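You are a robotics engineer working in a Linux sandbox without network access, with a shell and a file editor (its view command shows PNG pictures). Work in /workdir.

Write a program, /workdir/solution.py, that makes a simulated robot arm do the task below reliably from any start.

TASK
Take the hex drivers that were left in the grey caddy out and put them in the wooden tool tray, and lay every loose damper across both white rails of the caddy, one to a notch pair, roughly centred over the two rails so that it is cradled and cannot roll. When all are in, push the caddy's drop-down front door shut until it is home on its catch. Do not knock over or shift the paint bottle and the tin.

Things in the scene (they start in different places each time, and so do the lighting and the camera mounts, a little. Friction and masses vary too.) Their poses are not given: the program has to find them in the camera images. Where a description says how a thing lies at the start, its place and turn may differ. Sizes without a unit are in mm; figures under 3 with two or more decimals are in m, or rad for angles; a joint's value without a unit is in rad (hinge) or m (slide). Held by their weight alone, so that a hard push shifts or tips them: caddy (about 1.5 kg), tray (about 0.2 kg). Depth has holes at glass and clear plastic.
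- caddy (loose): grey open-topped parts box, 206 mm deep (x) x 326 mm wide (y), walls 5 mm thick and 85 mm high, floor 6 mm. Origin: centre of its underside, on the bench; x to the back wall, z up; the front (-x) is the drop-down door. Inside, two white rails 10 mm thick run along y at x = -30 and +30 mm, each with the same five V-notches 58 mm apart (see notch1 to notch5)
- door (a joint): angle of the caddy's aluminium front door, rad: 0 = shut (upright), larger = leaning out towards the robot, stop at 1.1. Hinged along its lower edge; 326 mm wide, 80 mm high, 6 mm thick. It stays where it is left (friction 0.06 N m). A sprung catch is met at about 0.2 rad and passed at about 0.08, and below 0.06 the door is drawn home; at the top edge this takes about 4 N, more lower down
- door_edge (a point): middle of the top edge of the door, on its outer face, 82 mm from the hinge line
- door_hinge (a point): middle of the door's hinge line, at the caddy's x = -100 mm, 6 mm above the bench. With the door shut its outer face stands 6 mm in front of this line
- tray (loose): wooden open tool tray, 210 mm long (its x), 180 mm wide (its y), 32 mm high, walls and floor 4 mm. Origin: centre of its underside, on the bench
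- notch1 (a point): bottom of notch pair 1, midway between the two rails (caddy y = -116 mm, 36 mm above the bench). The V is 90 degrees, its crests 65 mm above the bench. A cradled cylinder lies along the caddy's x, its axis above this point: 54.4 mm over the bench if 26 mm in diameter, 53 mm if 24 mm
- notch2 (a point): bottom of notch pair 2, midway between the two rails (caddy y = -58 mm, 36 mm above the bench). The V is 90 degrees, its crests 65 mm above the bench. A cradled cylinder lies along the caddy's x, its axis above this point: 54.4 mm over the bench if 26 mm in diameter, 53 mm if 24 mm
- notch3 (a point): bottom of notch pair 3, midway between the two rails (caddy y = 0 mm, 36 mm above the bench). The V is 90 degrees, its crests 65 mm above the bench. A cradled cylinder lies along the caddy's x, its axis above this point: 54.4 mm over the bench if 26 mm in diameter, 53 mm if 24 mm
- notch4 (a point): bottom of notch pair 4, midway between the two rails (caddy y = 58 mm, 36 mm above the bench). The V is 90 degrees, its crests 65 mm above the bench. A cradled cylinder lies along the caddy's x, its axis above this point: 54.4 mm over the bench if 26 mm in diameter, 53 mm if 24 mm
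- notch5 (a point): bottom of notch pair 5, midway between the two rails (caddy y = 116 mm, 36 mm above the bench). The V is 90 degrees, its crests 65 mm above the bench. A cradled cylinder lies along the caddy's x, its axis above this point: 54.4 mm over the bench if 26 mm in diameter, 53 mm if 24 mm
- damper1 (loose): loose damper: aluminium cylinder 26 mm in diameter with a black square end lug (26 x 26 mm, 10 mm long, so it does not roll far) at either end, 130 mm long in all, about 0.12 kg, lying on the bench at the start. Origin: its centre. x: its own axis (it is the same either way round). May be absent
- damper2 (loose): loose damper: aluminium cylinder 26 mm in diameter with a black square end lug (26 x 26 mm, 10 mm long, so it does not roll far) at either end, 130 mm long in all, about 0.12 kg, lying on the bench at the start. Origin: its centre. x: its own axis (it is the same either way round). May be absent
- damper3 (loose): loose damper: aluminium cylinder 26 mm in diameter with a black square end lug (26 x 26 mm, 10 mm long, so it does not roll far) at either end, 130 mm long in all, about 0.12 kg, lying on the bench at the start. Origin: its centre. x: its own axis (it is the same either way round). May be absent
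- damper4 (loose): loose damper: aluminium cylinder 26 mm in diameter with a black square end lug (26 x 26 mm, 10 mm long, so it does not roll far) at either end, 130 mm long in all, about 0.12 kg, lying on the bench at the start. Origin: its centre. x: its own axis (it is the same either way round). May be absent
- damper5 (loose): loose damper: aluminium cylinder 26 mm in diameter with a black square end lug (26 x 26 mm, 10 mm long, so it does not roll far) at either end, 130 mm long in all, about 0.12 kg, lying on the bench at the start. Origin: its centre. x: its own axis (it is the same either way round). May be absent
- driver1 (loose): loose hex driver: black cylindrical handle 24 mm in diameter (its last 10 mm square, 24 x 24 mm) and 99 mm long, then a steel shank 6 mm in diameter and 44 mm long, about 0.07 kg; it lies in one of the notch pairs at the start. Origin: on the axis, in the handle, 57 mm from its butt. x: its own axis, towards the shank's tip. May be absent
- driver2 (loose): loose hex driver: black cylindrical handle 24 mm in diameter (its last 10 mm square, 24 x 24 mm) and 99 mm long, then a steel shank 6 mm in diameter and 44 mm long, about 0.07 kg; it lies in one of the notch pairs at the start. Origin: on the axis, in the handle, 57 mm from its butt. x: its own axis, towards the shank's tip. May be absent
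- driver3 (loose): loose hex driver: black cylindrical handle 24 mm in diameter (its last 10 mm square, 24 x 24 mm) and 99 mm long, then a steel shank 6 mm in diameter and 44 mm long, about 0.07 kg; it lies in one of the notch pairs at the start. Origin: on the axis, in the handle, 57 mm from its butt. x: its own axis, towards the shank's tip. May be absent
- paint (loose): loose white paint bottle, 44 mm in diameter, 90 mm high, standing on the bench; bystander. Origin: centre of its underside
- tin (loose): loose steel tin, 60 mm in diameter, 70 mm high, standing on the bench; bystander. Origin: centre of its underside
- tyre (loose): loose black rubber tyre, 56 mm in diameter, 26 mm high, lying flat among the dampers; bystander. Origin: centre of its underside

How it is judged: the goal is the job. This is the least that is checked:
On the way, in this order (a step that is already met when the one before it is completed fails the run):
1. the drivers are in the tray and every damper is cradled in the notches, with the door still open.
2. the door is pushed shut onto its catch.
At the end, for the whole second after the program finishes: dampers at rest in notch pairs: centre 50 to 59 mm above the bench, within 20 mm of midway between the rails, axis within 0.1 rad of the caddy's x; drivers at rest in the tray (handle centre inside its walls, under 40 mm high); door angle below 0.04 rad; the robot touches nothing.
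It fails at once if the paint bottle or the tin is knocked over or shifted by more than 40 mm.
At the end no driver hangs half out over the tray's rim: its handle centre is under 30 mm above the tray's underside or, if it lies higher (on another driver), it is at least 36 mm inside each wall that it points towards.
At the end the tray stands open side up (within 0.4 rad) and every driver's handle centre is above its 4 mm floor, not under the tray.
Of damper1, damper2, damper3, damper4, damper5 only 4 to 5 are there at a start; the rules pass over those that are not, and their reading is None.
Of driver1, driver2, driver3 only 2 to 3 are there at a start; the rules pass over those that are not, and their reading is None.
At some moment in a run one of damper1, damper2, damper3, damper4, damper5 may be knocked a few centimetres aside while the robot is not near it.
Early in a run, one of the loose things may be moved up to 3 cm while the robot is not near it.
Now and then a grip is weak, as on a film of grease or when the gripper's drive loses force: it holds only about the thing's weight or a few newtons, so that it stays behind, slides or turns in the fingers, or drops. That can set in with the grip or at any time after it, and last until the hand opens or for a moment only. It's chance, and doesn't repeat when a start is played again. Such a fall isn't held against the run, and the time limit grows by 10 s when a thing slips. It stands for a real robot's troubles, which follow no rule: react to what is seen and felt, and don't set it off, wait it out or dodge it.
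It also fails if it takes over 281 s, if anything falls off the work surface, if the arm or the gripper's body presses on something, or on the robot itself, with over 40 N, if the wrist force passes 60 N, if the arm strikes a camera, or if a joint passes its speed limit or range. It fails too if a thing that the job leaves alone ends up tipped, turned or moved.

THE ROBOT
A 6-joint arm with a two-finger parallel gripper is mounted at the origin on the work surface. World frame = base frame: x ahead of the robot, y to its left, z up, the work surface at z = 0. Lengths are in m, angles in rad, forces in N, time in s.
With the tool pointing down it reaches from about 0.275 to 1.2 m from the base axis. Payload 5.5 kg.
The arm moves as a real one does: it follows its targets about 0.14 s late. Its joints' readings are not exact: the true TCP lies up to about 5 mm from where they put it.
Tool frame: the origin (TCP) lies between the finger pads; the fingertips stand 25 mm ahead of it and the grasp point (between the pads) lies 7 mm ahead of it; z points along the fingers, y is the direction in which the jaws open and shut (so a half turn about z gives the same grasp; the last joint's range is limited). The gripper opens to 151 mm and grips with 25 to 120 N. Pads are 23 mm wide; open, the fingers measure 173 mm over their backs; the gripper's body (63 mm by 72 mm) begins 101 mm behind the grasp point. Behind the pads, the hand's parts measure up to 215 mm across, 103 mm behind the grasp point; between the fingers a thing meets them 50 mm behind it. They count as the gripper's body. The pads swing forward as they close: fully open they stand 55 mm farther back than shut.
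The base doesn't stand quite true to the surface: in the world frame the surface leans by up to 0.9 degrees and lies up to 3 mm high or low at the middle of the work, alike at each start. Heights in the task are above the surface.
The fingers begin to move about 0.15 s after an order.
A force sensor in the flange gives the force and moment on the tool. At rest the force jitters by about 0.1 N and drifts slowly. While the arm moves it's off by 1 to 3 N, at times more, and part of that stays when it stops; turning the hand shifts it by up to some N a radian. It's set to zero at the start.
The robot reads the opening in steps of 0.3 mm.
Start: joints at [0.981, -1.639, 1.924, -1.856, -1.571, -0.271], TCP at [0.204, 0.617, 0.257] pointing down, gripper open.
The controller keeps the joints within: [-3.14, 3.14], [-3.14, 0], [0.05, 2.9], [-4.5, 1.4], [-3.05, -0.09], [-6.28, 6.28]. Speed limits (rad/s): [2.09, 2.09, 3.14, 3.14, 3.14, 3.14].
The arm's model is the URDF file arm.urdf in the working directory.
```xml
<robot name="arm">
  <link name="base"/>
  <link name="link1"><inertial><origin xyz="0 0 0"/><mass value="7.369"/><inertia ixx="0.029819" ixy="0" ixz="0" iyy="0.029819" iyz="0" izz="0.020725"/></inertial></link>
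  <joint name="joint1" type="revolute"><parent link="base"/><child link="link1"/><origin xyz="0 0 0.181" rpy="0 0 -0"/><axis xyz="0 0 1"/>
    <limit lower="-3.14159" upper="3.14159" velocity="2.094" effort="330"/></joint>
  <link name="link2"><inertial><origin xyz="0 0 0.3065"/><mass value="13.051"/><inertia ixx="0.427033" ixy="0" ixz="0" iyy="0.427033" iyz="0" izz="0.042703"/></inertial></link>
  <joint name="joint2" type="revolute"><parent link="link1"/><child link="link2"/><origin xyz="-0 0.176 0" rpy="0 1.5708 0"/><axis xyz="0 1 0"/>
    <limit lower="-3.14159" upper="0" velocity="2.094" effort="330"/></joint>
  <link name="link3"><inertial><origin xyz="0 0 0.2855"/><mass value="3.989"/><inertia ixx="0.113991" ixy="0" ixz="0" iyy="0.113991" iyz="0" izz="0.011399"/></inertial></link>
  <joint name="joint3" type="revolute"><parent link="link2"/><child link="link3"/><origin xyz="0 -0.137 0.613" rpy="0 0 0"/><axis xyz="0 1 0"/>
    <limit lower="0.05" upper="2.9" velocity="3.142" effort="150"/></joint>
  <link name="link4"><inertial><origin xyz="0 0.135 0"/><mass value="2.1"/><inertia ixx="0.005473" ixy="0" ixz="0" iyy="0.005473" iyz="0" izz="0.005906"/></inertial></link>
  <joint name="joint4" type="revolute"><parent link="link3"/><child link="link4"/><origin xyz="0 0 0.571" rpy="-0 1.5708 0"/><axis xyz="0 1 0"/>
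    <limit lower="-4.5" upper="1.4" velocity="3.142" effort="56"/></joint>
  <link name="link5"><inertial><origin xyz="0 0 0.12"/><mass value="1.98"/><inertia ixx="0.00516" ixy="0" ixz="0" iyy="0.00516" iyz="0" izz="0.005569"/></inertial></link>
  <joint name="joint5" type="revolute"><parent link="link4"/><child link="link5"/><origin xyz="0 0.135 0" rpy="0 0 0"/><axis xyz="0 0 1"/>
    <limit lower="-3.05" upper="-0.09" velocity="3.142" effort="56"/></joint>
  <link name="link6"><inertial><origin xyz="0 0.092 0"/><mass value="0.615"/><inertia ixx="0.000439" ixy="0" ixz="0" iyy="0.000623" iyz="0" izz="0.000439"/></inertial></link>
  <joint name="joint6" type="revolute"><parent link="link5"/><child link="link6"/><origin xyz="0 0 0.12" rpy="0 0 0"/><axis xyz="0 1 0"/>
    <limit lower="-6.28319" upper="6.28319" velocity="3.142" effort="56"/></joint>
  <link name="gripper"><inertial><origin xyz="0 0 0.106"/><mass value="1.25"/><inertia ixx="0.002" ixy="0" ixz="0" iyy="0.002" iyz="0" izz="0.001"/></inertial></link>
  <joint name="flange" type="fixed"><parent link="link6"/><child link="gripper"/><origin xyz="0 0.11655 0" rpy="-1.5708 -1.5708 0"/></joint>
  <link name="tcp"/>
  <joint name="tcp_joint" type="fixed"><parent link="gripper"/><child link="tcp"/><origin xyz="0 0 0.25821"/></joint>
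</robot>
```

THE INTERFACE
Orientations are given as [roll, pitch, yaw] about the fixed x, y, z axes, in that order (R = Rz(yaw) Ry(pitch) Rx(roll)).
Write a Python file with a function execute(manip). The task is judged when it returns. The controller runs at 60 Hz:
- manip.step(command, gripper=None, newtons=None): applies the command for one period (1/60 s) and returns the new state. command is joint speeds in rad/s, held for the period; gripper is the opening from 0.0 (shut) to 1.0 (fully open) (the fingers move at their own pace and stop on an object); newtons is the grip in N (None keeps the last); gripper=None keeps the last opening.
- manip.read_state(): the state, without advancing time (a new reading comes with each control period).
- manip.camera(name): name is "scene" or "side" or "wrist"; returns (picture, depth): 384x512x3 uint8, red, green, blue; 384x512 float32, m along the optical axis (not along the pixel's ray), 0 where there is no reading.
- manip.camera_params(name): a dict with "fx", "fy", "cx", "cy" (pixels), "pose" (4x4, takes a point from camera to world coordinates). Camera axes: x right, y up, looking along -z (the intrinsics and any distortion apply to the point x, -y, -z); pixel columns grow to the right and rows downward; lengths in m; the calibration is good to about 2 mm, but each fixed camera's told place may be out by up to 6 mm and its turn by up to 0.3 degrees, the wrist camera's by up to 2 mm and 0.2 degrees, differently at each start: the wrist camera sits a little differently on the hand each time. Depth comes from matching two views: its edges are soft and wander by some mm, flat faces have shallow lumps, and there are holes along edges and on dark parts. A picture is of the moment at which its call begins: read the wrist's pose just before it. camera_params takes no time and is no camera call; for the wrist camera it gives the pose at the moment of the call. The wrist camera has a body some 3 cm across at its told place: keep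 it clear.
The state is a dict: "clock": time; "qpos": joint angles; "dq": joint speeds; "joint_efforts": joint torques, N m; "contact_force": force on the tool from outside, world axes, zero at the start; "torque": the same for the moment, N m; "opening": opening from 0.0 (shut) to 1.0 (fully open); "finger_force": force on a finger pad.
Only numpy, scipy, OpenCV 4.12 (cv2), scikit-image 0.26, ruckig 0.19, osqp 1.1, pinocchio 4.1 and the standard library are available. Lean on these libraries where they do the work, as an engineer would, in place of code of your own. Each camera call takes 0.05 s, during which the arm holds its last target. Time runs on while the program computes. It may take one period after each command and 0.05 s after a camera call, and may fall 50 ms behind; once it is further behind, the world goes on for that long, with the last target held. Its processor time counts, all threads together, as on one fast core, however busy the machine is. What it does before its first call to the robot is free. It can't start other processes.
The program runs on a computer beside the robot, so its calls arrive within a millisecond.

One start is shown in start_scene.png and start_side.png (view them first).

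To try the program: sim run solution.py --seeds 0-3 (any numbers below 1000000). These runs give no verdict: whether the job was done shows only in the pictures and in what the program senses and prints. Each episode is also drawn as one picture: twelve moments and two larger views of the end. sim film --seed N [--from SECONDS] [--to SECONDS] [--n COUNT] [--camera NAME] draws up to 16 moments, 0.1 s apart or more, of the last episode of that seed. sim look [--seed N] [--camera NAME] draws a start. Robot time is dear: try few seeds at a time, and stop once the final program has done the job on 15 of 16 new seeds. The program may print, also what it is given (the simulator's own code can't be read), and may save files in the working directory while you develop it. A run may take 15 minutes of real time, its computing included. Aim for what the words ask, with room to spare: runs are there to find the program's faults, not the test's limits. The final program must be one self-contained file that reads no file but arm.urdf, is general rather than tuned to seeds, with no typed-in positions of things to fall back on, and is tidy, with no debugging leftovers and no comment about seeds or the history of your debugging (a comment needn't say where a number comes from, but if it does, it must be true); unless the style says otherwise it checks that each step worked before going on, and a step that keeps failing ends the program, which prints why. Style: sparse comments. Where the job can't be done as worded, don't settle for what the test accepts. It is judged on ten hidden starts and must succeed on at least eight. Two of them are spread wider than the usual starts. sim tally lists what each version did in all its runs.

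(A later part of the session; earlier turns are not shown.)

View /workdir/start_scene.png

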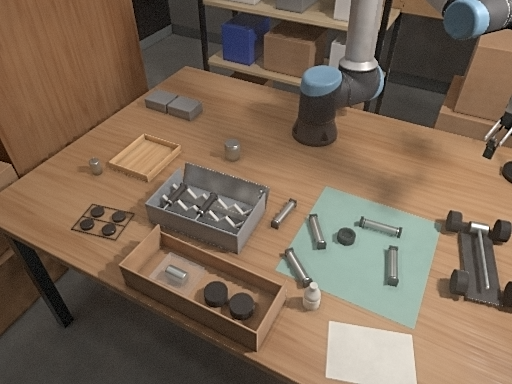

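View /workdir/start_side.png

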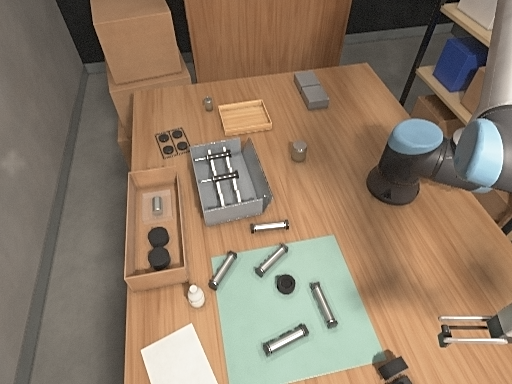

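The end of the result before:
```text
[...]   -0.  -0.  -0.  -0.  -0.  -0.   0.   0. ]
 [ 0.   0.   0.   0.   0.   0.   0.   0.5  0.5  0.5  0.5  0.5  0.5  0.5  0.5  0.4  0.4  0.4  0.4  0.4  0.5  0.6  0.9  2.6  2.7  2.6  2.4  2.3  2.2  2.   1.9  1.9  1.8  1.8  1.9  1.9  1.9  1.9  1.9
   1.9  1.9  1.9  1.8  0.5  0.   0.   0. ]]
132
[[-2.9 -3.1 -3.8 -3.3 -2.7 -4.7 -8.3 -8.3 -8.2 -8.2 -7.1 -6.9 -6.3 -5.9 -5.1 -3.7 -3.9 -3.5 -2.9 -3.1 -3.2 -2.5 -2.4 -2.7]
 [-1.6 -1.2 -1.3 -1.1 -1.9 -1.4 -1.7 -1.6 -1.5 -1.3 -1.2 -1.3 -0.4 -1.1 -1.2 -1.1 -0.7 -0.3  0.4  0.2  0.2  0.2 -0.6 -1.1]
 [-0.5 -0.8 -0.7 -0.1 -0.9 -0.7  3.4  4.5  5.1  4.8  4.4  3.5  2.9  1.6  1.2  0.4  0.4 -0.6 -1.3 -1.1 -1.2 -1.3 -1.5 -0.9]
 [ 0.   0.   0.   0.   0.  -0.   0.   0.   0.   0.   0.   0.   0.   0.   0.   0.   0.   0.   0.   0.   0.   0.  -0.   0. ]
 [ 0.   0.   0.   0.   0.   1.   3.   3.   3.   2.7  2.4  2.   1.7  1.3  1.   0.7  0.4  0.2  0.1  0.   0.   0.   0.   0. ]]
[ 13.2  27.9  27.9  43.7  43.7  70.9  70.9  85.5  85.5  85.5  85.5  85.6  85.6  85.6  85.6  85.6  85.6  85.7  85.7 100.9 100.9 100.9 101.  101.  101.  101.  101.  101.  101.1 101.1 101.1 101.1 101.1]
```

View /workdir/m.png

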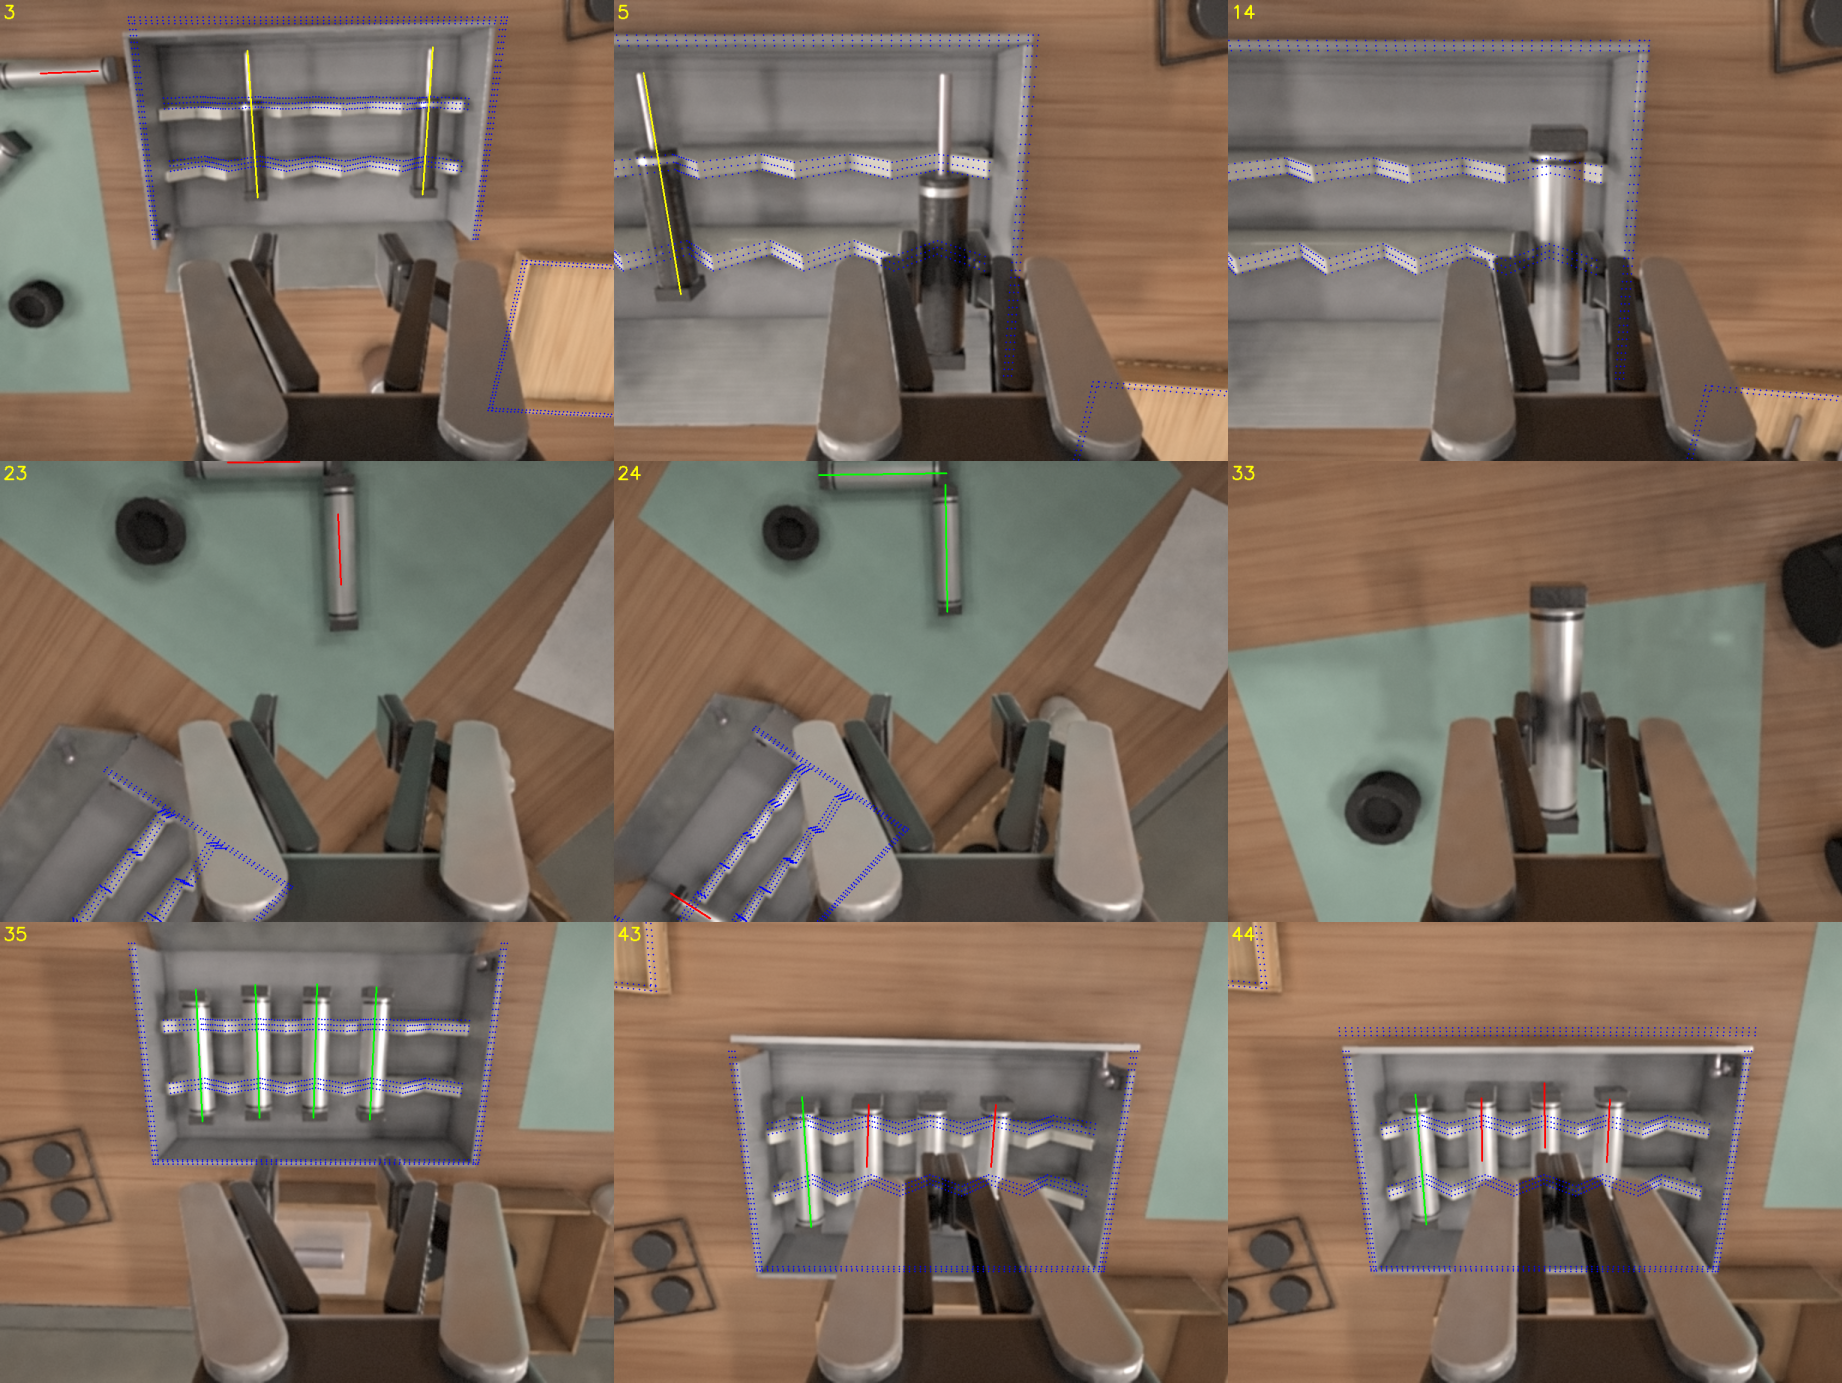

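```bash
cd /workdir; cat > dev/ed.py <<'E'
s=open('/workdir/solution.py').read()
def rep(a,b):
    global s
    assert s.count(a)==1,(s.count(a),a)
    s=s.replace(a,b); open('/workdir/solution.py','w').write(s)
E
python - <<'E'
exec(open('dev/ed.py').read())
rep("GRIP_FORCE = 60.0","GRIP_FORCE = 40.0")
rep('''    if last - first > 0.142:
        # It touches something of its own height: go by the round stretch.
        first, last = max(first, -half - 0.004), min(last, half + 0.004)
        first = max(first, last - 0.13) if last - first > 0.142 else first
    length = last - first
    rod.centre = rod.centre + rod.axis * (first + last) / 2
    t = t - (first + last) / 2
    outside = rod.centre + np.outer([-length / 2 - 0.008, length / 2 + 0.008], rod.axis) + 0.012 * UP
    beyond = view.depth_beyond(outside)
    if np.isnan(beyond).any() or beyond.min() < -0.1:
        return rod
''','''    if last - first > 0.2:
        return None
    beyond = view.depth_beyond(rod.centre + np.outer([first - 0.008, last + 0.008], rod.axis) + 0.012 * UP)
    if last - first > 0.142:
        # It touches something of its own height: go by the round stretch.
        first, last = max(first, -half - 0.004), min(last, half + 0.004)
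    length = last - first
    rod.centre = rod.centre + rod.axis * (first + last) / 2
    t = t - (first + last) / 2
    if np.isnan(beyond).any() or beyond.min() < -0.1:
        return rod
''')
rep('''        eye = self.local(view.camera[:3, 3]) - self.HINGE
''','''        eye = unit((self.local(view.camera[:3, 3]) - self.HINGE) * [1, 0, 1])
''')
rep("np.interp((eye @ self.swing(angle))[0], [-0.04, 0.04], [-0.006, 0.0])","np.interp((eye @ self.swing(angle))[0], [-0.35, -0.15, 0.15, 0.35], [-0.006, -0.003, -0.003, 0])")
rep('''    def cradles(self, rod):''','''    def mimics(self, rod):
        """The door can pass for a rod, but no rod's axis comes this close to it."""
        local = self.local(rod.centre)
        on_bench = rod.kind is None and abs(local[1]) < self.HALF[1] and -0.135 < local[0] < -0.09 and local[2] < 0.016
        return on_bench or self.door_distance(local, self.door) < 0.008

    def cradles(self, rod):''')
rep("return min((rod for rod in self.rods if not self.done(rod)), key=order, default=None)","""self.rods = [rod for rod in self.rods if not self.caddy.mimics(rod)]
        return min((rod for rod in self.rods if not self.done(rod)), key=order, default=None)""")
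rep("        if self.done(rod):\n","        if self.done(rod) or self.caddy.mimics(rod):\n")
rep("(0.013, 0.009, 0.005)","(0.013, 0.01, 0.008, 0.005)")
rep("(0.001, 0.005)):","(0.002, 0.006)):")
rep('''            if pose is not None and abs(hold.slope) < 0.45 and self.release(hold, pose, 0.014):
                self.look_at(box)
                return
''','''            before = self.count_done(hold.kind)
            if pose is not None and abs(hold.slope) < 0.45 and self.release(hold, pose, 0.014):
                self.look_at(box)
                if self.count_done(hold.kind) <= before:
                    self.setback(f"a {hold.kind} did not come to lie in its place")
                return
''')
rep('''    def push_door(self, extra):''','''    def push_door(self, extra, speed):''')
rep('''            arc = [touching(angle, y, 0) for angle in np.linspace(caddy.door, 0.12, 25) if angle >= 0.12]
            if not arc or self.arm.follow(arc, 0.04, 12.0):
                self.arm.move(touching(0.02, y, extra), 0.012, 11.0)
                self.arm.settle()
''','''            arc = [touching(angle, y, 0) for angle in np.linspace(caddy.door, 0.35, 25) if angle > 0.34]
            if caddy.door < 0.35 or self.arm.follow(arc, 0.04, 12.0):
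                # Level and brisk through the catch: a slow or lifting push slides the whole caddy.
                self.arm.move(np.r_[touching(0, y, extra)[:2], self.arm.pose[2:]], speed, 14.0)
                self.arm.settle()
''')
rep("overlap = np.interp(angle, [0.3, 1.1], [0.011, 0.028])","overlap = np.interp(angle, [0.35, 1.1], [0.009, 0.028])")
rep('''        for extra in (0.0, 0.002, 0.004, 0.005):
            self.push_door(extra)''','''        for extra, speed in ((0.0, 0.07), (0.003, 0.09), (0.005, 0.02), (0.006, 0.12)):
            self.push_door(extra, speed)''')
rep('''        self.look_at(self.caddy)
        if self.next_rod() or self.missing():''','''        self.arm.gap_order = 0.05
        self.look_at(self.caddy)
        if self.next_rod() or self.missing():''')
E
time sh dev/go.sh 13-15; for f in $(ls -t data/*.log | head -3); do echo $f; grep -v "track Tray\|reach_in short 0.0000\|measure_door False" $f | cut -c1-190; done
```

```text
seed 13: stopped at 165.11 s: the program stopped with an error, or used up its computing time (165.11 s, 8.38 s of it while the program computed)
  peaks (forces smoothed over 0.04 s; joint_speed as a share of its limit): {'wrist_N': 10.83, 'joint_speed': 0.54}
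  printed:
    Traceback (most recent call last):
      File "/workdir/dev/run.py", line 1190, in execute
        pickle.dump((VIEWS,np.array(TR)),open(f'data/{key}.pkl','wb'))
        ~~~~~~~~~~~^^^^^^^^^^^^^^^^^^^^^^^^^^^^^^^^^^^^^^^^^^^^^^^^^^^
    OSError: [Errno 27] File too large
    73 s: a damper could not be put in as it was held
    158 s: the door is not home
    Done: 3 drivers in the tray, 5 dampers cradled, door at -0.05 rad.
    key 9531 maxF 30.2
seed 14: ran (134.12 s, 7.22 s of it while the program computed)
  peaks (forces smoothed over 0.04 s; joint_speed as a share of its limit): {'wrist_N': 14.25, 'joint_speed': 0.65}
  printed:
    Done: 2 drivers in the tray, 5 dampers cradled, door at -0.03 rad.
    key 8993 maxF 40.0
seed 15: ran (112.97 s, 4.53 s of it while the program computed)
  peaks (forces smoothed over 0.04 s; joint_speed as a share of its limit): {'wrist_N': 28.37, 'joint_speed': 0.67}
  printed:
    42 s: a driver could not be put in as it was held
    57 s: a driver could not be put in as it was held
    73 s: a driver could not be put in as it was held
    86 s: a driver could not be put in as it was held
    98 s: a driver could not be put in as it was held
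    112 s: a driver could not be put in as it was held
    Stopped: a driver could not be put in as it was held, 6 times
    key 7312 maxF 28.7
seed 13 drawn, picture: /workdir/pics/film_5_13.png
seed 14 drawn, picture: /workdir/pics/film_5_14.png
seed 15 drawn, picture: /workdir/pics/film_5_15.png
3 run
data/9531.log
[0.0] match Caddy (np.float32(2.353609), array([ 0.634, -0.046,  0.   , -0.06 ]))
[0.0] match Tray (np.float32(2.4910471), array([ 0.454 , -0.442 ,  0.    , -0.0308]))
[0.0] glimpse_bench [array([0.55 , 0.402]), array([0.382, 0.402]), array([0.666, 0.214]), array([0.47 , 0.282]), array([0.49 , 0.174]), array([0.478, 0.406]), array([0.514, 0.034]), array([ 
[6.2] look v2   known 10
[6.2] match Tray (np.float32(2.625), array([ 0.454 , -0.434 ,  0.    , -0.0708]))
[8.5] look v3 damper c[  4 257  10] a[ 0.93  0.36 -0.  ] | damper c[-160  212   10] a[ 0.65  0.76 -0.  ] | driver c[  -4 -113   51] a[ 1.   -0.03 -0.01] | driver c[-16  60  51] a[ 1.   -0.02
[8.5] track Caddy [ 0.6324 -0.0435 -0.0013 -0.047 ]
[8.5] measure_door True 0.860
[9.9] look v4 driver c[-13  60  51] a[ 1.   -0.   -0.01] | driver c[-5  1 52] a[ 1.   -0.01 -0.01] | driver c[  -5 -115   52] a[ 1. -0. -0.]  known 9
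[9.9] inspect driver c[  -4 -115   53] a[ 1.   -0.04 -0.01] -> driver c[  -5 -115   52] a[ 1. -0. -0.]
[9.9] track Caddy [ 0.632  -0.0436 -0.0016 -0.0484]
[9.9] plan_grasp [ 0.007  -0.0003  0.0111 -0.049   0.0007  0.    ] gap 0.039 room 0.0058 floor 0.0044
[14.6] measure_hold v5 (array([-0.0053,  0.    ,  0.009 ]), np.float64(0.0)) was [-0.007  -0.      0.0111] gap 0.0217
[17.1] measure_hold v6 (array([-0.0053,  0.    ,  0.009 ]), np.float64(0.0)) was [-0.0053  0.      0.009 ] gap 0.0217
[22.4] look v7 driver* c[-181 -400   15] a[ 1.   -0.01 -0.01]  known 10
[24.4] look v8 damper c[-156  213   12] a[ 0.68  0.73 -0.  ] | driver c[-14  58  52] a[ 1.   -0.   -0.01] | driver c[-4  0 52] a[ 1. -0. -0.]  known 10
[24.4] inspect driver c[-5  1 52] a[ 1.   -0.01 -0.01] -> driver c[-4  0 52] a[ 1. -0. -0.]
[24.4] track Caddy [ 0.6326 -0.0431 -0.0012 -0.0503]
[24.4] plan_grasp [ 0.007  -0.0003  0.0111 -0.0488  0.0021  0.    ] gap 0.046 room 0.0114 floor 0.0048
[29.1] measure_hold v9 (array([-0.0065,  0.    ,  0.0079]), np.float64(0.02)) was [-0.007   0.      0.0111] gap 0.0217
[32.0] measure_hold v10 (array([-0.006 ,  0.    ,  0.0091]), np.float64(-0.02)) was [-0.0065  0.      0.0079] gap 0.0217
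[37.0] look v11 driver* c[-179 -400   15] a[ 1.  0. -0.] | driver* c[-182 -450   15] a[ 1.   -0.07 -0.01]  known 10
[39.2] look v12 damper c[  9 255  12] a[ 0.94  0.33 -0.  ] | driver c[-13  57  52] a[1.   0.02 0.  ]  known 10
[39.2] inspect driver c[-14  57  51] a[ 1.   -0.   -0.01] -> driver c[-13  57  52] a[1.   0.02 0.  ]
[39.2] track Caddy [ 0.6324 -0.0434 -0.0008 -0.0468]
[39.2] plan_grasp [ 0.007  -0.0002  0.0111 -0.0344 -0.0011  0.    ] gap 0.046 room 0.0075 floor 0.0052
[44.0] measure_hold v13 (array([-0.0063,  0.    ,  0.0101]), np.float64(-0.02)) was [-0.007   0.      0.0111] gap 0.0217
[46.8] measure_hold v14 (array([-0.0069,  0.    ,  0.0077]), np.float64(0.04)) was [-0.0063  0.      0.0101] gap 0.0217
[52.0] look v15 driver* c[-184 -449   14] a[ 1.   -0.05 -0.01] | driver* c[-182 -400   14] a[ 1.   -0.03 -0.01] | driver* c[-180 -351   14] a[ 1.   -0.02 -0.02]  known 10
[54.5] look v16 damper c[ 11 254  13] a[0.94 0.35 0.  ] | damper c[-115  438   12] a[ 1. -0.  0.] | damper c[-258  435   11] a[0.96 0.26 0.  ]  known 8
[54.5] inspect damper c[ 10 255  11] a[ 0.94  0.33 -0.  ] -> damper c[ 11 254  13] a[0.94 0.35 0.  ]
[54.5] plan_grasp [-0.     -0.      0.0139  0.3127 -0.0023  0.    ] gap 0.048 room 0.0134 floor -0.0007
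[59.5] measure_hold v17 (array([0.0002, 0.    , 0.015 ]), np.float64(0.0)) was [-0.     -0.      0.0139] gap 0.0232
[62.1] measure_hold v18 (array([0.0001, 0.    , 0.015 ]), np.float64(0.0)) was [0.0002 0.     0.015 ] gap 0.0232
[62.1] track Caddy [ 0.6332 -0.043  -0.0015 -0.0488]
[66.7] look v19 damper* c[   2 -117   56] a[ 1. -0. -0.] | damper c[-147  263   11] a[ 0.69  0.72 -0.01]  known 9
[66.7] track Caddy [ 0.6328 -0.0444 -0.0013 -0.048 ]
[66.7] measure_door True 0.865
[68.4] look v20 damper c[-257  436   12] a[ 0.96  0.28 -0.01] | damper c[-187  329   12] a[ 0.26 -0.97  0.  ] | damper c[-145  263   13] a[ 0.69  0.73 -0.  ]  known 9
[68.4] inspect damper c[-146  264   11] a[ 0.69  0.72 -0.01] -> damper c[-145  263   13] a[ 0.69  0.73 -0.  ]
[68.4] plan_grasp [0.0217 0.0208 0.0139 0.7634 0.0017 0.    ] gap 0.048 room 0.0073 floor -0.0013
[73.4] measure_hold v21 (array([-0.0275,  0.    ,  0.0176]), np.float64(-0.06)) was [-0.03    0.      0.0139] gap 0.0232
[73.4] setback a damper could not be put in as it was held
[75.3] measure_hold v24 (array([-0.0272,  0.    ,  0.0155]), np.float64(-0.02)) was [-0.0275  0.      0.0176] gap 0.0232
[80.9] look v25 damper c[ 63 459  14] a[0.68 0.73 0.  ] | damper c[-258  434   14] a[ 0.96  0.27 -0.  ]  known 9
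[80.9] set_aside done
[82.6] look v26 damper c[-114  441   12] a[ 1.  0. -0.] | damper c[-186  330   13] a[ 0.28 -0.96  0.  ]  known 9
[82.6] inspect damper c[-187  329   12] a[ 0.26 -0.97  0.  ] -> damper c[-186  330   13] a[ 0.28 -0.96  0.  ]
[82.6] plan_grasp [-0.      0.      0.0139  1.8063  0.0007  0.    ] gap 0.048 room 0.0077 floor -0.0013
[87.5] measure_hold v27 (array([0.0006, 0.    , 0.015 ]), np.float64(0.0)) was [0.     0.     0.0139] gap 0.0232
[90.7] measure_hold v28 (array([0.0007, 0.    , 0.015 ]), np.float64(0.0)) was [0.0006 0.     0.015 ] gap 0.0232
[90.7] track Caddy [ 0.6306 -0.0406 -0.001  -0.0557]
[95.3] look v29 damper* c[   4 -117   55] a[ 1.    0.01 -0.01] | damper* c[ -2 -59  55] a[1. 0. 0.]  known 9
[95.3] track Caddy [ 0.6295 -0.042  -0.0008 -0.0468]
[97.4] look v30 damper c[-109  439   13] a[ 1.    0.01 -0.01] | damper c[ 64 459  13] a[ 0.71  0.71 -0.  ]  known 9
[97.4] inspect damper c[-110  438   12] a[ 1.  0. -0.] -> damper c[-109  439   13] a[ 1.    0.01 -0.01]
[97.4] plan_grasp [ 0.0001 -0.      0.0139  3.1089 -0.006   0.    ] gap 0.048 room 0.0672 floor -0.0002
[102.5] measure_hold v31 (array([-0.   ,  0.   ,  0.016]), np.float64(-0.02)) was [-0.     -0.      0.0139] gap 0.0232
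[105.2] measure_hold v32 (array([-0.   ,  0.   ,  0.016]), np.float64(-0.02)) was [-0.     0.     0.016] gap 0.0232
[105.2] track Caddy [ 0.6304 -0.0414 -0.0008 -0.0499]
[109.8] look v33 damper* c[-1 -1 55] a[ 1.    0.01 -0.01] | damper* c[   5 -115   55] a[ 1.    0.02 -0.01] | damper* c[ -2 -58  55] a[1.   0.01 0.  ]  known 9
[109.8] track Caddy [ 0.6292 -0.042  -0.0008 -0.0482]
[112.0] look v34 damper c[ 66 460  15] a[ 0.7   0.72 -0.01]  known 9
[112.0] inspect damper c[ 64 459  13] a[ 0.71  0.71 -0.  ] -> damper c[ 66 460  15] a[ 0.7   0.72 -0.01]
[112.0] plan_grasp [ 0.0001  0.0001  0.0139  3.8935 -0.0114  0.    ] gap 0.048 room 0.0702 floor 0.0008
[117.0] measure_hold v35 (array([-0.0011,  0.    ,  0.015 ]), np.float64(0.02)) was [0.     0.     0.0139] gap 0.0232
[119.5] measure_hold v36 (array([-0.0016,  0.    ,  0.015 ]), np.float64(0.02)) was [-0.0011  0.      0.015 ] gap 0.0232
[119.5] track Caddy [ 0.6309 -0.0419 -0.0007 -0.0396]
[124.2] look v37 damper* c[-3 57 54] a[ 1. -0. -0.] | damper* c[-2  0 55] a[ 1.    0.   -0.01] | damper* c[ -2 -58  55] a[ 1.   -0.01  0.  ] | damper* c[   2 -115   55] a[ 1.   -0.   -0.02] 
[124.2] track Caddy [ 0.6289 -0.0422 -0.0005 -0.0492]
[126.4] look v38 damper c[-252  437   12] a[ 0.96  0.28 -0.  ]  known 9
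[126.4] inspect damper c[-255  432   13] a[ 0.96  0.28 -0.  ] -> damper c[-252  437   12] a[ 0.96  0.28 -0.  ]
[126.4] plan_grasp [ 0.0001  0.      0.0139  3.3805 -0.005   0.    ] gap 0.048 room 0.0553 floor -0.0008
[131.5] measure_hold v39 (array([-0.0007,  0.    ,  0.015 ]), np.float64(0.0)) was [0.     0.     0.0139] gap 0.0232
[134.2] measure_hold v40 (array([-0.0012,  0.    ,  0.014 ]), np.float64(0.04)) was [-0.0007  0.      0.015 ] gap 0.0232
[134.2] track Caddy [ 0.6317 -0.0422 -0.0004 -0.0501]
[138.9] look v41 damper* c[-5 58 54] a[ 1.   -0.01 -0.  ] | damper* c[-3  0 54] a[ 1.    0.01 -0.01] | damper* c[ -4 115  54] a[ 1.   -0.01 -0.01] | damper* c[   2 -115   55] a[ 1.    0.01 -
[138.9] track Caddy [ 0.6291 -0.042  -0.0005 -0.0479]
[141.9] look v42   known 9
[143.1] look v43   known 9
[143.1] inspect None c[-438 -686   40] a[-0.06  1.    0.02] -> None
[145.0] look v44 damper* c[   4 -112   53] a[ 1.    0.01 -0.01] | driver* c[-175 -350   15] a[ 1.   -0.04 -0.01] | driver* c[-181 -448   15] a[ 1.   -0.04 -0.01] | driver* c[-177 -399   15] 
[145.0] glimpse_bench [array([ 0.51 , -0.082]), array([ 0.506, -0.142])]
[147.8] look v47 damper* c[ -2 115  54] a[ 1.   -0.01 -0.  ] | damper* c[-1  0 54] a[ 1.    0.01 -0.01] | damper* c[-1 58 54] a[1. 0. 0.] | damper* c[   5 -115   55] a[ 1.    0.   -0.01] | d
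[147.8] track Caddy [ 0.6291 -0.0422 -0.0006 -0.043 ]
[149.2] look v48 damper* c[-2  1 53] a[ 1.   -0.02 -0.01] | damper* c[ 0 57 53] a[ 1.   -0.03 -0.03]  known 8
[149.2] track Caddy [ 0.629  -0.0411 -0.0014 -0.044 ]
[149.2] measure_door True 0.825
[156.5] push_door done
[157.7] look v49 damper* c[   7 -116   55] a[ 1.    0.   -0.01]  known 8
[157.7] track Caddy [ 0.6318 -0.0418 -0.0015 -0.0495]
[157.7] measure_door True 0.045
[157.7] setback the door is not home
[162.6] push_door done
[163.8] look v50 damper* c[   4 -115   55] a[ 1.    0.   -0.01]  known 8
[163.8] track Caddy [ 0.6316 -0.0418 -0.0014 -0.0471]
[163.8] measure_door True -0.025
[165.1] look v51 damper* c[-3 57 55] a[ 1. -0. -0.] | damper* c[-2 -1 55] a[ 1.    0.01 -0.01] | damper* c[ -1 -59  55] a[ 1.  0. -0.] | damper* c[   4 -115   56] a[ 1.    0.   -0.02] | damp
[165.1] track Caddy [ 0.6309 -0.042  -0.0005 -0.0445]
[165.1] measure_door True -0.050
data/8993.log
[0.0] match Caddy (np.float32(2.3349476), array([ 0.626, -0.158,  0.   ,  0.12 ]))
[0.0] match Tray (np.float32(2.298467), array([ 0.442 , -0.546 ,  0.    ,  0.0392]))
[0.0] glimpse_bench [array([0.554, 0.362]), array([0.454, 0.238]), array([0.318, 0.314]), array([0.434, 0.374]), array([0.482, 0.094])]
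[6.5] look v2   known 6
[6.5] match Tray (np.float32(2.6955795), array([ 0.446 , -0.53  ,  0.    ,  0.0492]))
[8.8] look v3 damper c[-116  271   18] a[ 0.75  0.66 -0.01] | driver c[  -7 -107   57] a[ 1.   -0.05 -0.  ] | driver c[-3 66 56] a[ 1.   -0.05 -0.  ]  known 8
[8.8] track Caddy [ 0.6248 -0.1503  0.0045  0.0955]
[8.8] measure_door True 0.630
[10.1] look v4 driver c[-5 58 52] a[ 1.    0.02 -0.01] | driver c[  -3 -115   52] a[ 1.    0.01 -0.02]  known 8
[10.1] inspect driver c[  -4 -115   53] a[ 1.   -0.03 -0.  ] -> driver c[  -3 -115   52] a[ 1.    0.01 -0.02]
[10.1] track Caddy [ 0.6245 -0.151   0.0048  0.0951]
[10.1] plan_grasp [0.0071 0.0008 0.011  0.1085 0.0156 0.    ] gap 0.039 room 0.0062 floor 0.0108
[15.0] measure_hold v5 (array([-0.0069,  0.    ,  0.011 ]), np.float64(0.0)) was [-0.007   0.      0.0111] gap 0.0213
[17.5] measure_hold v6 (array([-0.0066,  0.    ,  0.011 ]), np.float64(0.0)) was [-0.0069  0.      0.011 ] gap 0.0213
[22.5] look v7 driver* c[-237 -397   16] a[ 1.   -0.07 -0.01]  known 8
[24.6] look v8 damper c[-122  261   13] a[ 0.73  0.68 -0.01] | driver c[-3 59 52] a[ 1.    0.01 -0.02]  known 8
[24.6] inspect driver c[-5 59 52] a[ 1.    0.02 -0.01] -> driver c[-3 59 52] a[ 1.    0.01 -0.02]
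[24.6] track Caddy [ 0.6248 -0.1492  0.0045  0.0934]
[24.6] plan_grasp [0.0071 0.0007 0.011  0.1033 0.0154 0.    ] gap 0.046 room 0.0100 floor 0.0105
[29.5] measure_hold v9 (array([-0.007,  0.   ,  0.011]), np.float64(0.0)) was [-0.007   0.      0.0111] gap 0.0213
[32.5] measure_hold v10 (array([-0.007,  0.   ,  0.011]), np.float64(0.0)) was [-0.007  0.     0.011] gap 0.0213
[37.5] look v11 driver* c[-235 -340   16] a[ 1.   -0.06 -0.02] | driver* c[-238 -398   16] a[ 1.   -0.09 -0.01]  known 8
[39.9] look v12 damper c[-124  258   13] a[ 0.74  0.67 -0.01]  known 8
[39.9] inspect damper c[-123  259   13] a[ 0.73  0.68 -0.01] -> damper c[-124  258   13] a[ 0.74  0.67 -0.01]
[39.9] plan_grasp [0.0001 0.0001 0.0139 0.8335 0.0119 0.    ] gap 0.048 room 0.0390 floor 0.0037
[45.1] measure_hold v13 (array([0.0005, 0.    , 0.015 ]), np.float64(0.0)) was [0.     0.     0.0139] gap 0.0232
[48.0] measure_hold v14 (array([0.0009, 0.    , 0.016 ]), np.float64(-0.02)) was [0.0005 0.     0.015 ] gap 0.0232
[48.0] track Caddy [ 0.6257 -0.1496  0.0045  0.0987]
[52.5] look v15 damper* c[  -6 -115   55] a[ 1.   -0.01 -0.01] | driver* c[-238 -339   18] a[ 1.   -0.07  0.01]  known 8
[52.5] track Caddy [ 0.6245 -0.1498  0.0046  0.0989]
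[52.5] measure_door True 0.625
[54.6] look v16 damper c[-28 521  12] a[ 0.03 -1.    0.01] | damper c[-128  399   13] a[ 0.95 -0.31 -0.  ]  known 8
[54.6] inspect None c[-131  403    8] a[-0.96  0.27  0.  ] -> damper c[-128  399   13] a[ 0.95 -0.31 -0.  ]
[54.6] plan_grasp [ 0.0001 -0.      0.0139 -0.2156  0.0047  0.    ] gap 0.048 room 0.0677 floor 0.0044
[59.7] measure_hold v17 (array([-0.0008,  0.    ,  0.016 ]), np.float64(-0.02)) was [0.     0.     0.0139] gap 0.0232
[62.5] measure_hold v18 (array([-0.0008,  0.    ,  0.015 ]), np.float64(0.02)) was [-0.0008  0.      0.016 ] gap 0.0232
[62.5] track Caddy [ 0.626  -0.1498  0.0042  0.1027]
[67.1] look v19 damper* c[  -7 -115   55] a[ 1.   -0.   -0.01] | damper* c[ -1 -58  55] a[ 1.   -0.02 -0.  ] | driver* c[-240 -338   18] a[ 1.   -0.08 -0.  ]  known 9
[67.1] track Caddy [ 0.6246 -0.15    0.0045  0.0956]
[67.1] measure_door True 0.625
[69.5] look v20 damper c[-156  538   13] a[ 1.    0.08 -0.  ] | damper c[-28 520  14] a[ 0.03 -1.    0.01]  known 8
[69.5] inspect damper c[-30 521  12] a[ 0.03 -1.    0.01] -> damper c[-28 520  14] a[ 0.03 -1.    0.01]
[69.5] plan_grasp [-0.      0.0001  0.0139 -1.4479 -0.006   0.    ] gap 0.048 room 0.0270 floor 0.0053
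[74.4] measure_hold v21 (array([-0.0027,  0.    ,  0.0149]), np.float64(0.02)) was [-0.     -0.      0.0139] gap 0.0232
[77.6] measure_hold v22 (array([-0.0028,  0.    ,  0.0149]), np.float64(0.02)) was [-0.0027  0.      0.0149] gap 0.0232
[77.6] track Caddy [ 0.6263 -0.1499  0.004   0.0946]
[82.2] look v23 damper* c[-1  0 55] a[ 1.   -0.   -0.01] | damper* c[  -6 -115   55] a[ 1.   -0.   -0.01] | damper* c[ -1 -57  56] a[ 1.   -0.02 -0.  ]  known 9
[82.2] track Caddy [ 0.6244 -0.1501  0.0044  0.0959]
[82.2] measure_door True 0.625
[84.5] look v24 damper c[-156  538   13] a[ 1.    0.09 -0.01]  known 8
[84.5] inspect damper c[-155  538   14] a[ 1.    0.08 -0.  ] -> damper c[-156  538   13] a[ 1.    0.09 -0.01]
[84.5] plan_grasp [0.0001 0.     0.0139 0.181  0.0053 0.    ] gap 0.048 room 0.0560 floor 0.0046
[89.6] measure_hold v25 (array([0.0001, 0.    , 0.016 ]), np.float64(-0.02)) was [-0.      0.      0.0139] gap 0.0232
[92.5] measure_hold v26 (array([-0.0002,  0.    ,  0.016 ]), np.float64(-0.02)) was [0.0001 0.     0.016 ] gap 0.0232
[92.5] track Caddy [ 0.6265 -0.1511  0.0041  0.0948]
[97.1] look v27 damper* c[  -6 -113   55] a[ 1.   -0.01 -0.01] | damper* c[-1  1 55] a[ 1.   -0.01 -0.01] | damper* c[  0 -56  55] a[ 1.   -0.01 -0.01] | damper* c[-1 59 55] a[ 1. -0. -0.] |
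[97.1] track Caddy [ 0.6244 -0.1501  0.0043  0.0942]
[97.1] measure_door True 0.625
[99.5] look v28 damper c[-263  491   13] a[ 0.72 -0.69  0.  ]  known 8
[99.5] inspect None c[-261  491    9] a[-0.7   0.71  0.  ] -> damper c[-263  491   13] a[ 0.72 -0.69  0.  ]
[99.5] plan_grasp [-0.      0.      0.0139 -0.6696 -0.0012  0.    ] gap 0.048 room 0.0729 floor 0.0045
[104.4] measure_hold v29 (array([-0.0027,  0.    ,  0.0149]), np.float64(0.02)) was [ 0.     -0.      0.0139] gap 0.0232
[107.2] measure_hold v30 (array([-0.0023,  0.    ,  0.015 ]), np.float64(0.02)) was [-0.0027  0.      0.0149] gap 0.0232
[107.2] track Caddy [ 0.6265 -0.1499  0.0043  0.0938]
[111.9] look v31 damper* c[ -2 -58  55] a[ 1.    0.   -0.01] | damper* c[  -6 -115   55] a[ 1.   -0.02 -0.01] | damper* c[ -2 115  54] a[ 1.    0.02 -0.02] | damper* c[-2  0 55] a[ 1.    0. 
[111.9] track Caddy [ 0.6241 -0.15    0.0044  0.0961]
[111.9] measure_door True 0.615
[114.5] look v32   known 8
[115.7] look v33   known 8
[115.7] inspect None c[-507 -391   42] a[-0.08 -1.    0.01] -> None
[117.9] look v34 driver* c[-236 -337   17] a[ 1.   -0.03 -0.01] | driver* c[-238 -396   16] a[ 1.   -0.08 -0.  ]  known 7
[117.9] glimpse_bench []
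[120.6] look v37 damper* c[  -4 -115   55] a[ 1.   -0.02 -0.01] | damper* c[  1 115  54] a[ 1.    0.   -0.01] | damper* c[ 1  0 55] a[ 1.   -0.   -0.01] | damper* c[  1 -57  55] a[ 1.   -0.0
[120.6] track Caddy [ 0.6239 -0.1499  0.0044  0.0929]
[120.6] measure_door True 0.615
[123.6] look v38 damper* c[ 3 -1 54] a[ 1.    0.   -0.01]  known 7
[123.6] track Caddy [ 0.6229 -0.1503  0.0047  0.0994]
[123.6] measure_door True 0.590
[130.0] push_door done
[131.2] look v39 damper* c[  -2 -116   55] a[ 1.   -0.01 -0.01]  known 7
[131.2] track Caddy [ 0.6233 -0.1507  0.0048  0.0882]
[131.2] measure_door True 0.005
[132.5] look v40 damper* c[  4 115  54] a[ 1.   -0.01 -0.01] | damper* c[ 3 57 55] a[ 1.    0.01 -0.01] | damper* c[   0 -116   56] a[ 1.    0.01 -0.01] | damper* c[  6 -59  55] a[ 1.    0. 
[132.5] track Caddy [ 0.6232 -0.1515  0.0058  0.0968]
[132.5] measure_door True -0.030
data/7312.log
[0.0] match Caddy (np.float32(2.3405447), array([ 0.622, -0.118,  0.   , -0.12 ]))
[0.0] match Tray (np.float32(2.3170447), array([ 0.47  , -0.402 ,  0.    , -0.0308]))
[0.0] glimpse_bench [array([0.634, 0.29 ]), array([0.574, 0.45 ]), array([0.45 , 0.214]), array([0.378, 0.302]), array([0.646, 0.166])]
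[5.1] look v2   known 8
[5.1] match Tray (np.float32(2.4153848), array([ 0.47  , -0.398 ,  0.    , -0.0108]))
[7.2] look v3 damper c[-233  305    8] a[ 0.99  0.15 -0.  ] | damper c[-29 287   8] a[ 1.   -0.   -0.01] | damper c[-291  381    8] a[ 0.97 -0.23 -0.01] | driver c[ -11 -115   49] a[ 1.    0
[7.2] track Caddy [ 0.6193 -0.1157  0.001  -0.1004]
[7.2] measure_door True 0.685
[8.7] look v4 driver c[-6 60 47] a[ 1.    0.01 -0.01] | driver c[-7  2 47] a[ 1.  0. -0.] | driver c[ -12 -115   48] a[ 1.   -0.   -0.01]  known 9
[8.7] inspect driver c[ -11 -117   48] a[ 1.    0.04 -0.01] -> driver c[ -12 -115   48] a[ 1.   -0.   -0.01]
[8.7] track Caddy [ 0.6185 -0.1147  0.0011 -0.0999]
[8.7] plan_grasp [ 0.0071 -0.0007  0.011  -0.1021  0.0117  0.    ] gap 0.033 room 0.0062 floor 0.0071
[13.6] measure_hold v5 (array([-0.0059,  0.    ,  0.007 ]), np.float64(0.0)) was [-0.007  -0.      0.0111] gap 0.0217
[15.8] measure_hold v6 (array([-0.0055,  0.    ,  0.007 ]), np.float64(0.0)) was [-0.0059  0.      0.007 ] gap 0.0217
[18.5] follow GUARD 6.0 at [ 0.4544 -0.4457  0.0301 -0.0172 -0.     -0.    ]
[18.5] reach_in short 0.0033 F [ 1.3304 -2.7291  0.3661]
[20.9] look v7 driver* c[-140 -342   11] a[ 0.99  0.11 -0.02]  known 9
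[22.7] look v8 damper c[-21 284   7] a[ 1.   -0.01 -0.  ] | damper c[-223  309    8] a[ 0.99  0.14 -0.  ] | driver c[-5 -1 47] a[ 1.    0.   -0.01] | driver c[-4 58 47] a[ 1.   -0.01 -0.01] 
[22.7] inspect driver c[-6  1 47] a[ 1.  0. -0.] -> driver c[-5 -1 47] a[ 1.    0.   -0.01]
[22.7] track Caddy [ 0.6195 -0.1154  0.0018 -0.0967]
[22.7] plan_grasp [ 0.0071 -0.0007  0.011  -0.0973  0.0099  0.    ] gap 0.046 room 0.0128 floor 0.0078
[27.7] measure_hold v9 (array([-0.0074,  0.    ,  0.0069]), np.float64(0.02)) was [-0.007  -0.      0.0111] gap 0.0217
[30.1] measure_hold v10 (array([-0.0074,  0.    ,  0.0069]), np.float64(0.02)) was [-0.0074  0.      0.0069] gap 0.0217
[33.0] follow GUARD 6.0 at [ 0.4568 -0.3865  0.0296 -0.016  -0.02   -0.    ]
[33.0] reach_in short 0.0029 F [ 1.2206 -2.0067  0.1125]
[35.4] look v11 driver* c[-141 -341   10] a[ 0.99  0.1  -0.02] | driver* c[-147 -282   10] a[ 0.99  0.12 -0.03]  known 9
[37.3] look v12 damper c[-276  387    8] a[ 0.97 -0.25 -0.01] | driver c[-4 58 47] a[ 1.    0.01 -0.01]  known 8
[37.3] inspect driver c[-5 59 46] a[ 1.   -0.01 -0.01] -> driver c[-4 58 47] a[ 1.    0.01 -0.01]
[37.3] track Caddy [ 0.6195 -0.1156  0.002  -0.1107]
[37.3] plan_grasp [ 0.007  -0.0006  0.011  -0.0828  0.0066  0.    ] gap 0.046 room 0.0107 floor 0.0080
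[42.2] measure_hold v13 (array([-0.0068,  0.    ,  0.007 ]), np.float64(0.0)) was [-0.007  -0.      0.0111] gap 0.0217
[42.2] setback a driver could not be put in as it was held
[45.0] measure_hold v16 (array([-0.0068,  0.    ,  0.007 ]), np.float64(0.0)) was [-0.0068  0.      0.007 ] gap 0.0217
[51.1] look v17 driver* c[-137 -344   13] a[ 1.    0.07 -0.  ] | driver c[ 104 -320    7] a[ 1.   -0.02 -0.  ]  known 8
[51.1] set_aside done
[52.1] look v18 driver c[ 104 -319    7] a[ 1.    0.01 -0.01]  known 8
[52.1] inspect driver c[ 104 -320    7] a[ 1.   -0.02 -0.  ] -> driver c[ 104 -319    7] a[ 1.    0.01 -0.01]
[52.1] plan_grasp [ 0.0071 -0.0007  0.016  -0.0991  0.0074  0.    ] gap 0.046 room 0.0961 floor -0.0021
[57.2] measure_hold v19 (array([-0.0044,  0.    ,  0.0128]), np.float64(0.04)) was [-0.007   0.      0.0161] gap 0.0213
[57.2] setback a driver could not be put in as it was held
[59.3] measure_hold v22 (array([-0.0037,  0.    ,  0.0151]), np.float64(-0.02)) was [-0.0044  0.      0.0128] gap 0.0213
[64.8] look v23 driver c[-136 -340   10] a[-0.99 -0.11  0.01] | driver* c[-142 -280    9] a[ 0.99  0.13 -0.  ] | driver c[-205 -512    6] a[ 1.   -0.   -0.01]  known 8
[64.8] set_aside done
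[66.2] look v24 driver* c[-135 -342   10] a[ 1.    0.06 -0.01] | driver* c[-143 -283   10] a[ 0.99  0.12 -0.01]  known 8
[66.2] inspect driver c[-136 -340   10] a[-0.99 -0.11  0.01] -> None
[67.5] look v25 driver c[-205 -512    7] a[ 1.    0.01 -0.01]  known 8
[67.5] inspect driver c[-205 -512    6] a[ 1.   -0.   -0.01] -> driver c[-205 -512    7] a[ 1.    0.01 -0.01]
[67.5] plan_grasp [ 0.0071 -0.0007  0.016  -0.1031  0.0088  0.    ] gap 0.046 room 0.0677 floor -0.0026
[72.6] measure_hold v26 (array([-0.0052,  0.    ,  0.014 ]), np.float64(0.0)) was [-0.007  -0.      0.0161] gap 0.0213
[72.6] setback a driver could not be put in as it was held
[73.7] measure_hold v29 (array([-0.0053,  0.    ,  0.014 ]), np.float64(0.0)) was [-0.0052  0.      0.014 ] gap 0.0213
[79.4] look v30 driver* c[-142 -281   10] a[ 0.99  0.13 -0.02] | driver* c[-136 -340   10] a[ 0.99  0.11 -0.02] | driver c[-158 -523    7] a[ 1.   -0.01 -0.  ]  known 8
[79.4] set_aside done
[80.4] look v31 driver* c[-141 -281   10] a[ 0.99  0.12 -0.02] | driver c[-158 -523    7] a[ 1.   -0.   -0.01] | driver* c[-136 -341   10] a[ 1.    0.1  -0.01]  known 8
[80.4] inspect driver c[-158 -523    7] a[ 1.   -0.01 -0.  ] -> driver c[-158 -523    7] a[ 1.   -0.   -0.01]
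[80.4] plan_grasp [ 0.0072 -0.0008  0.016  -0.1127  0.0149  0.    ] gap 0.046 room 0.0809 floor -0.0024
[85.6] measure_hold v32 (array([-0.0049,  0.    ,  0.014 ]), np.float64(0.0)) was [-0.007  -0.      0.0161] gap 0.0213
[85.6] setback a driver could not be put in as it was held
[86.7] measure_hold v35 (array([-0.0051,  0.    ,  0.014 ]), np.float64(0.0)) was [-0.0049  0.      0.014 ] gap 0.0213
[92.2] look v36 driver* c[-144 -281   11] a[ 0.99  0.11 -0.02] | driver* c[-139 -341   11] a[ 1.    0.1  -0.01] | driver c[ -79 -519    7] a[ 1.   -0.01 -0.  ]  known 8
[92.2] set_aside done
[93.3] look v37 driver* c[-136 -341   12] a[ 1.    0.06 -0.01] | driver* c[-142 -281   12] a[ 0.99  0.13 -0.01] | driver c[ -78 -519    7] a[ 1.   -0.01 -0.01]  known 8
[93.3] inspect driver c[ -79 -519    7] a[ 1.   -0.01 -0.  ] -> driver c[ -78 -519    7] a[ 1.   -0.01 -0.01]
[93.3] plan_grasp [ 0.0072 -0.0009  0.016  -0.1184  0.0127  0.    ] gap 0.046 room 0.0838 floor -0.0022
[98.4] measure_hold v38 (array([-0.0048,  0.    ,  0.014 ]), np.float64(0.0)) was [-0.007   0.      0.0161] gap 0.0213
[98.4] setback a driver could not be put in as it was held
[99.8] measure_hold v41 (array([-0.0049,  0.    ,  0.014 ]), np.float64(0.0)) was [-0.0048  0.      0.014 ] gap 0.0213
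[105.3] look v42 driver c[-224 -510    6] a[ 1.   -0.03 -0.01]  known 8
[105.3] set_aside done
[106.4] look v43 driver c[-225 -511    7] a[ 1.   -0.02 -0.01]  known 8
[106.4] inspect driver c[-224 -510    6] a[ 1.   -0.03 -0.01] -> driver c[-225 -511    7] a[ 1.   -0.02 -0.01]
[106.4] plan_grasp [ 0.0071 -0.0009  0.016  -0.1275  0.0088  0.    ] gap 0.046 room 0.0662 floor -0.0026
[111.5] measure_hold v44 (array([-0.0037,  0.    ,  0.014 ]), np.float64(0.0)) was [-0.007   0.      0.0161] gap 0.0213

real	3m41.547s
user	0m0.031s
sys	0m0.015s
```

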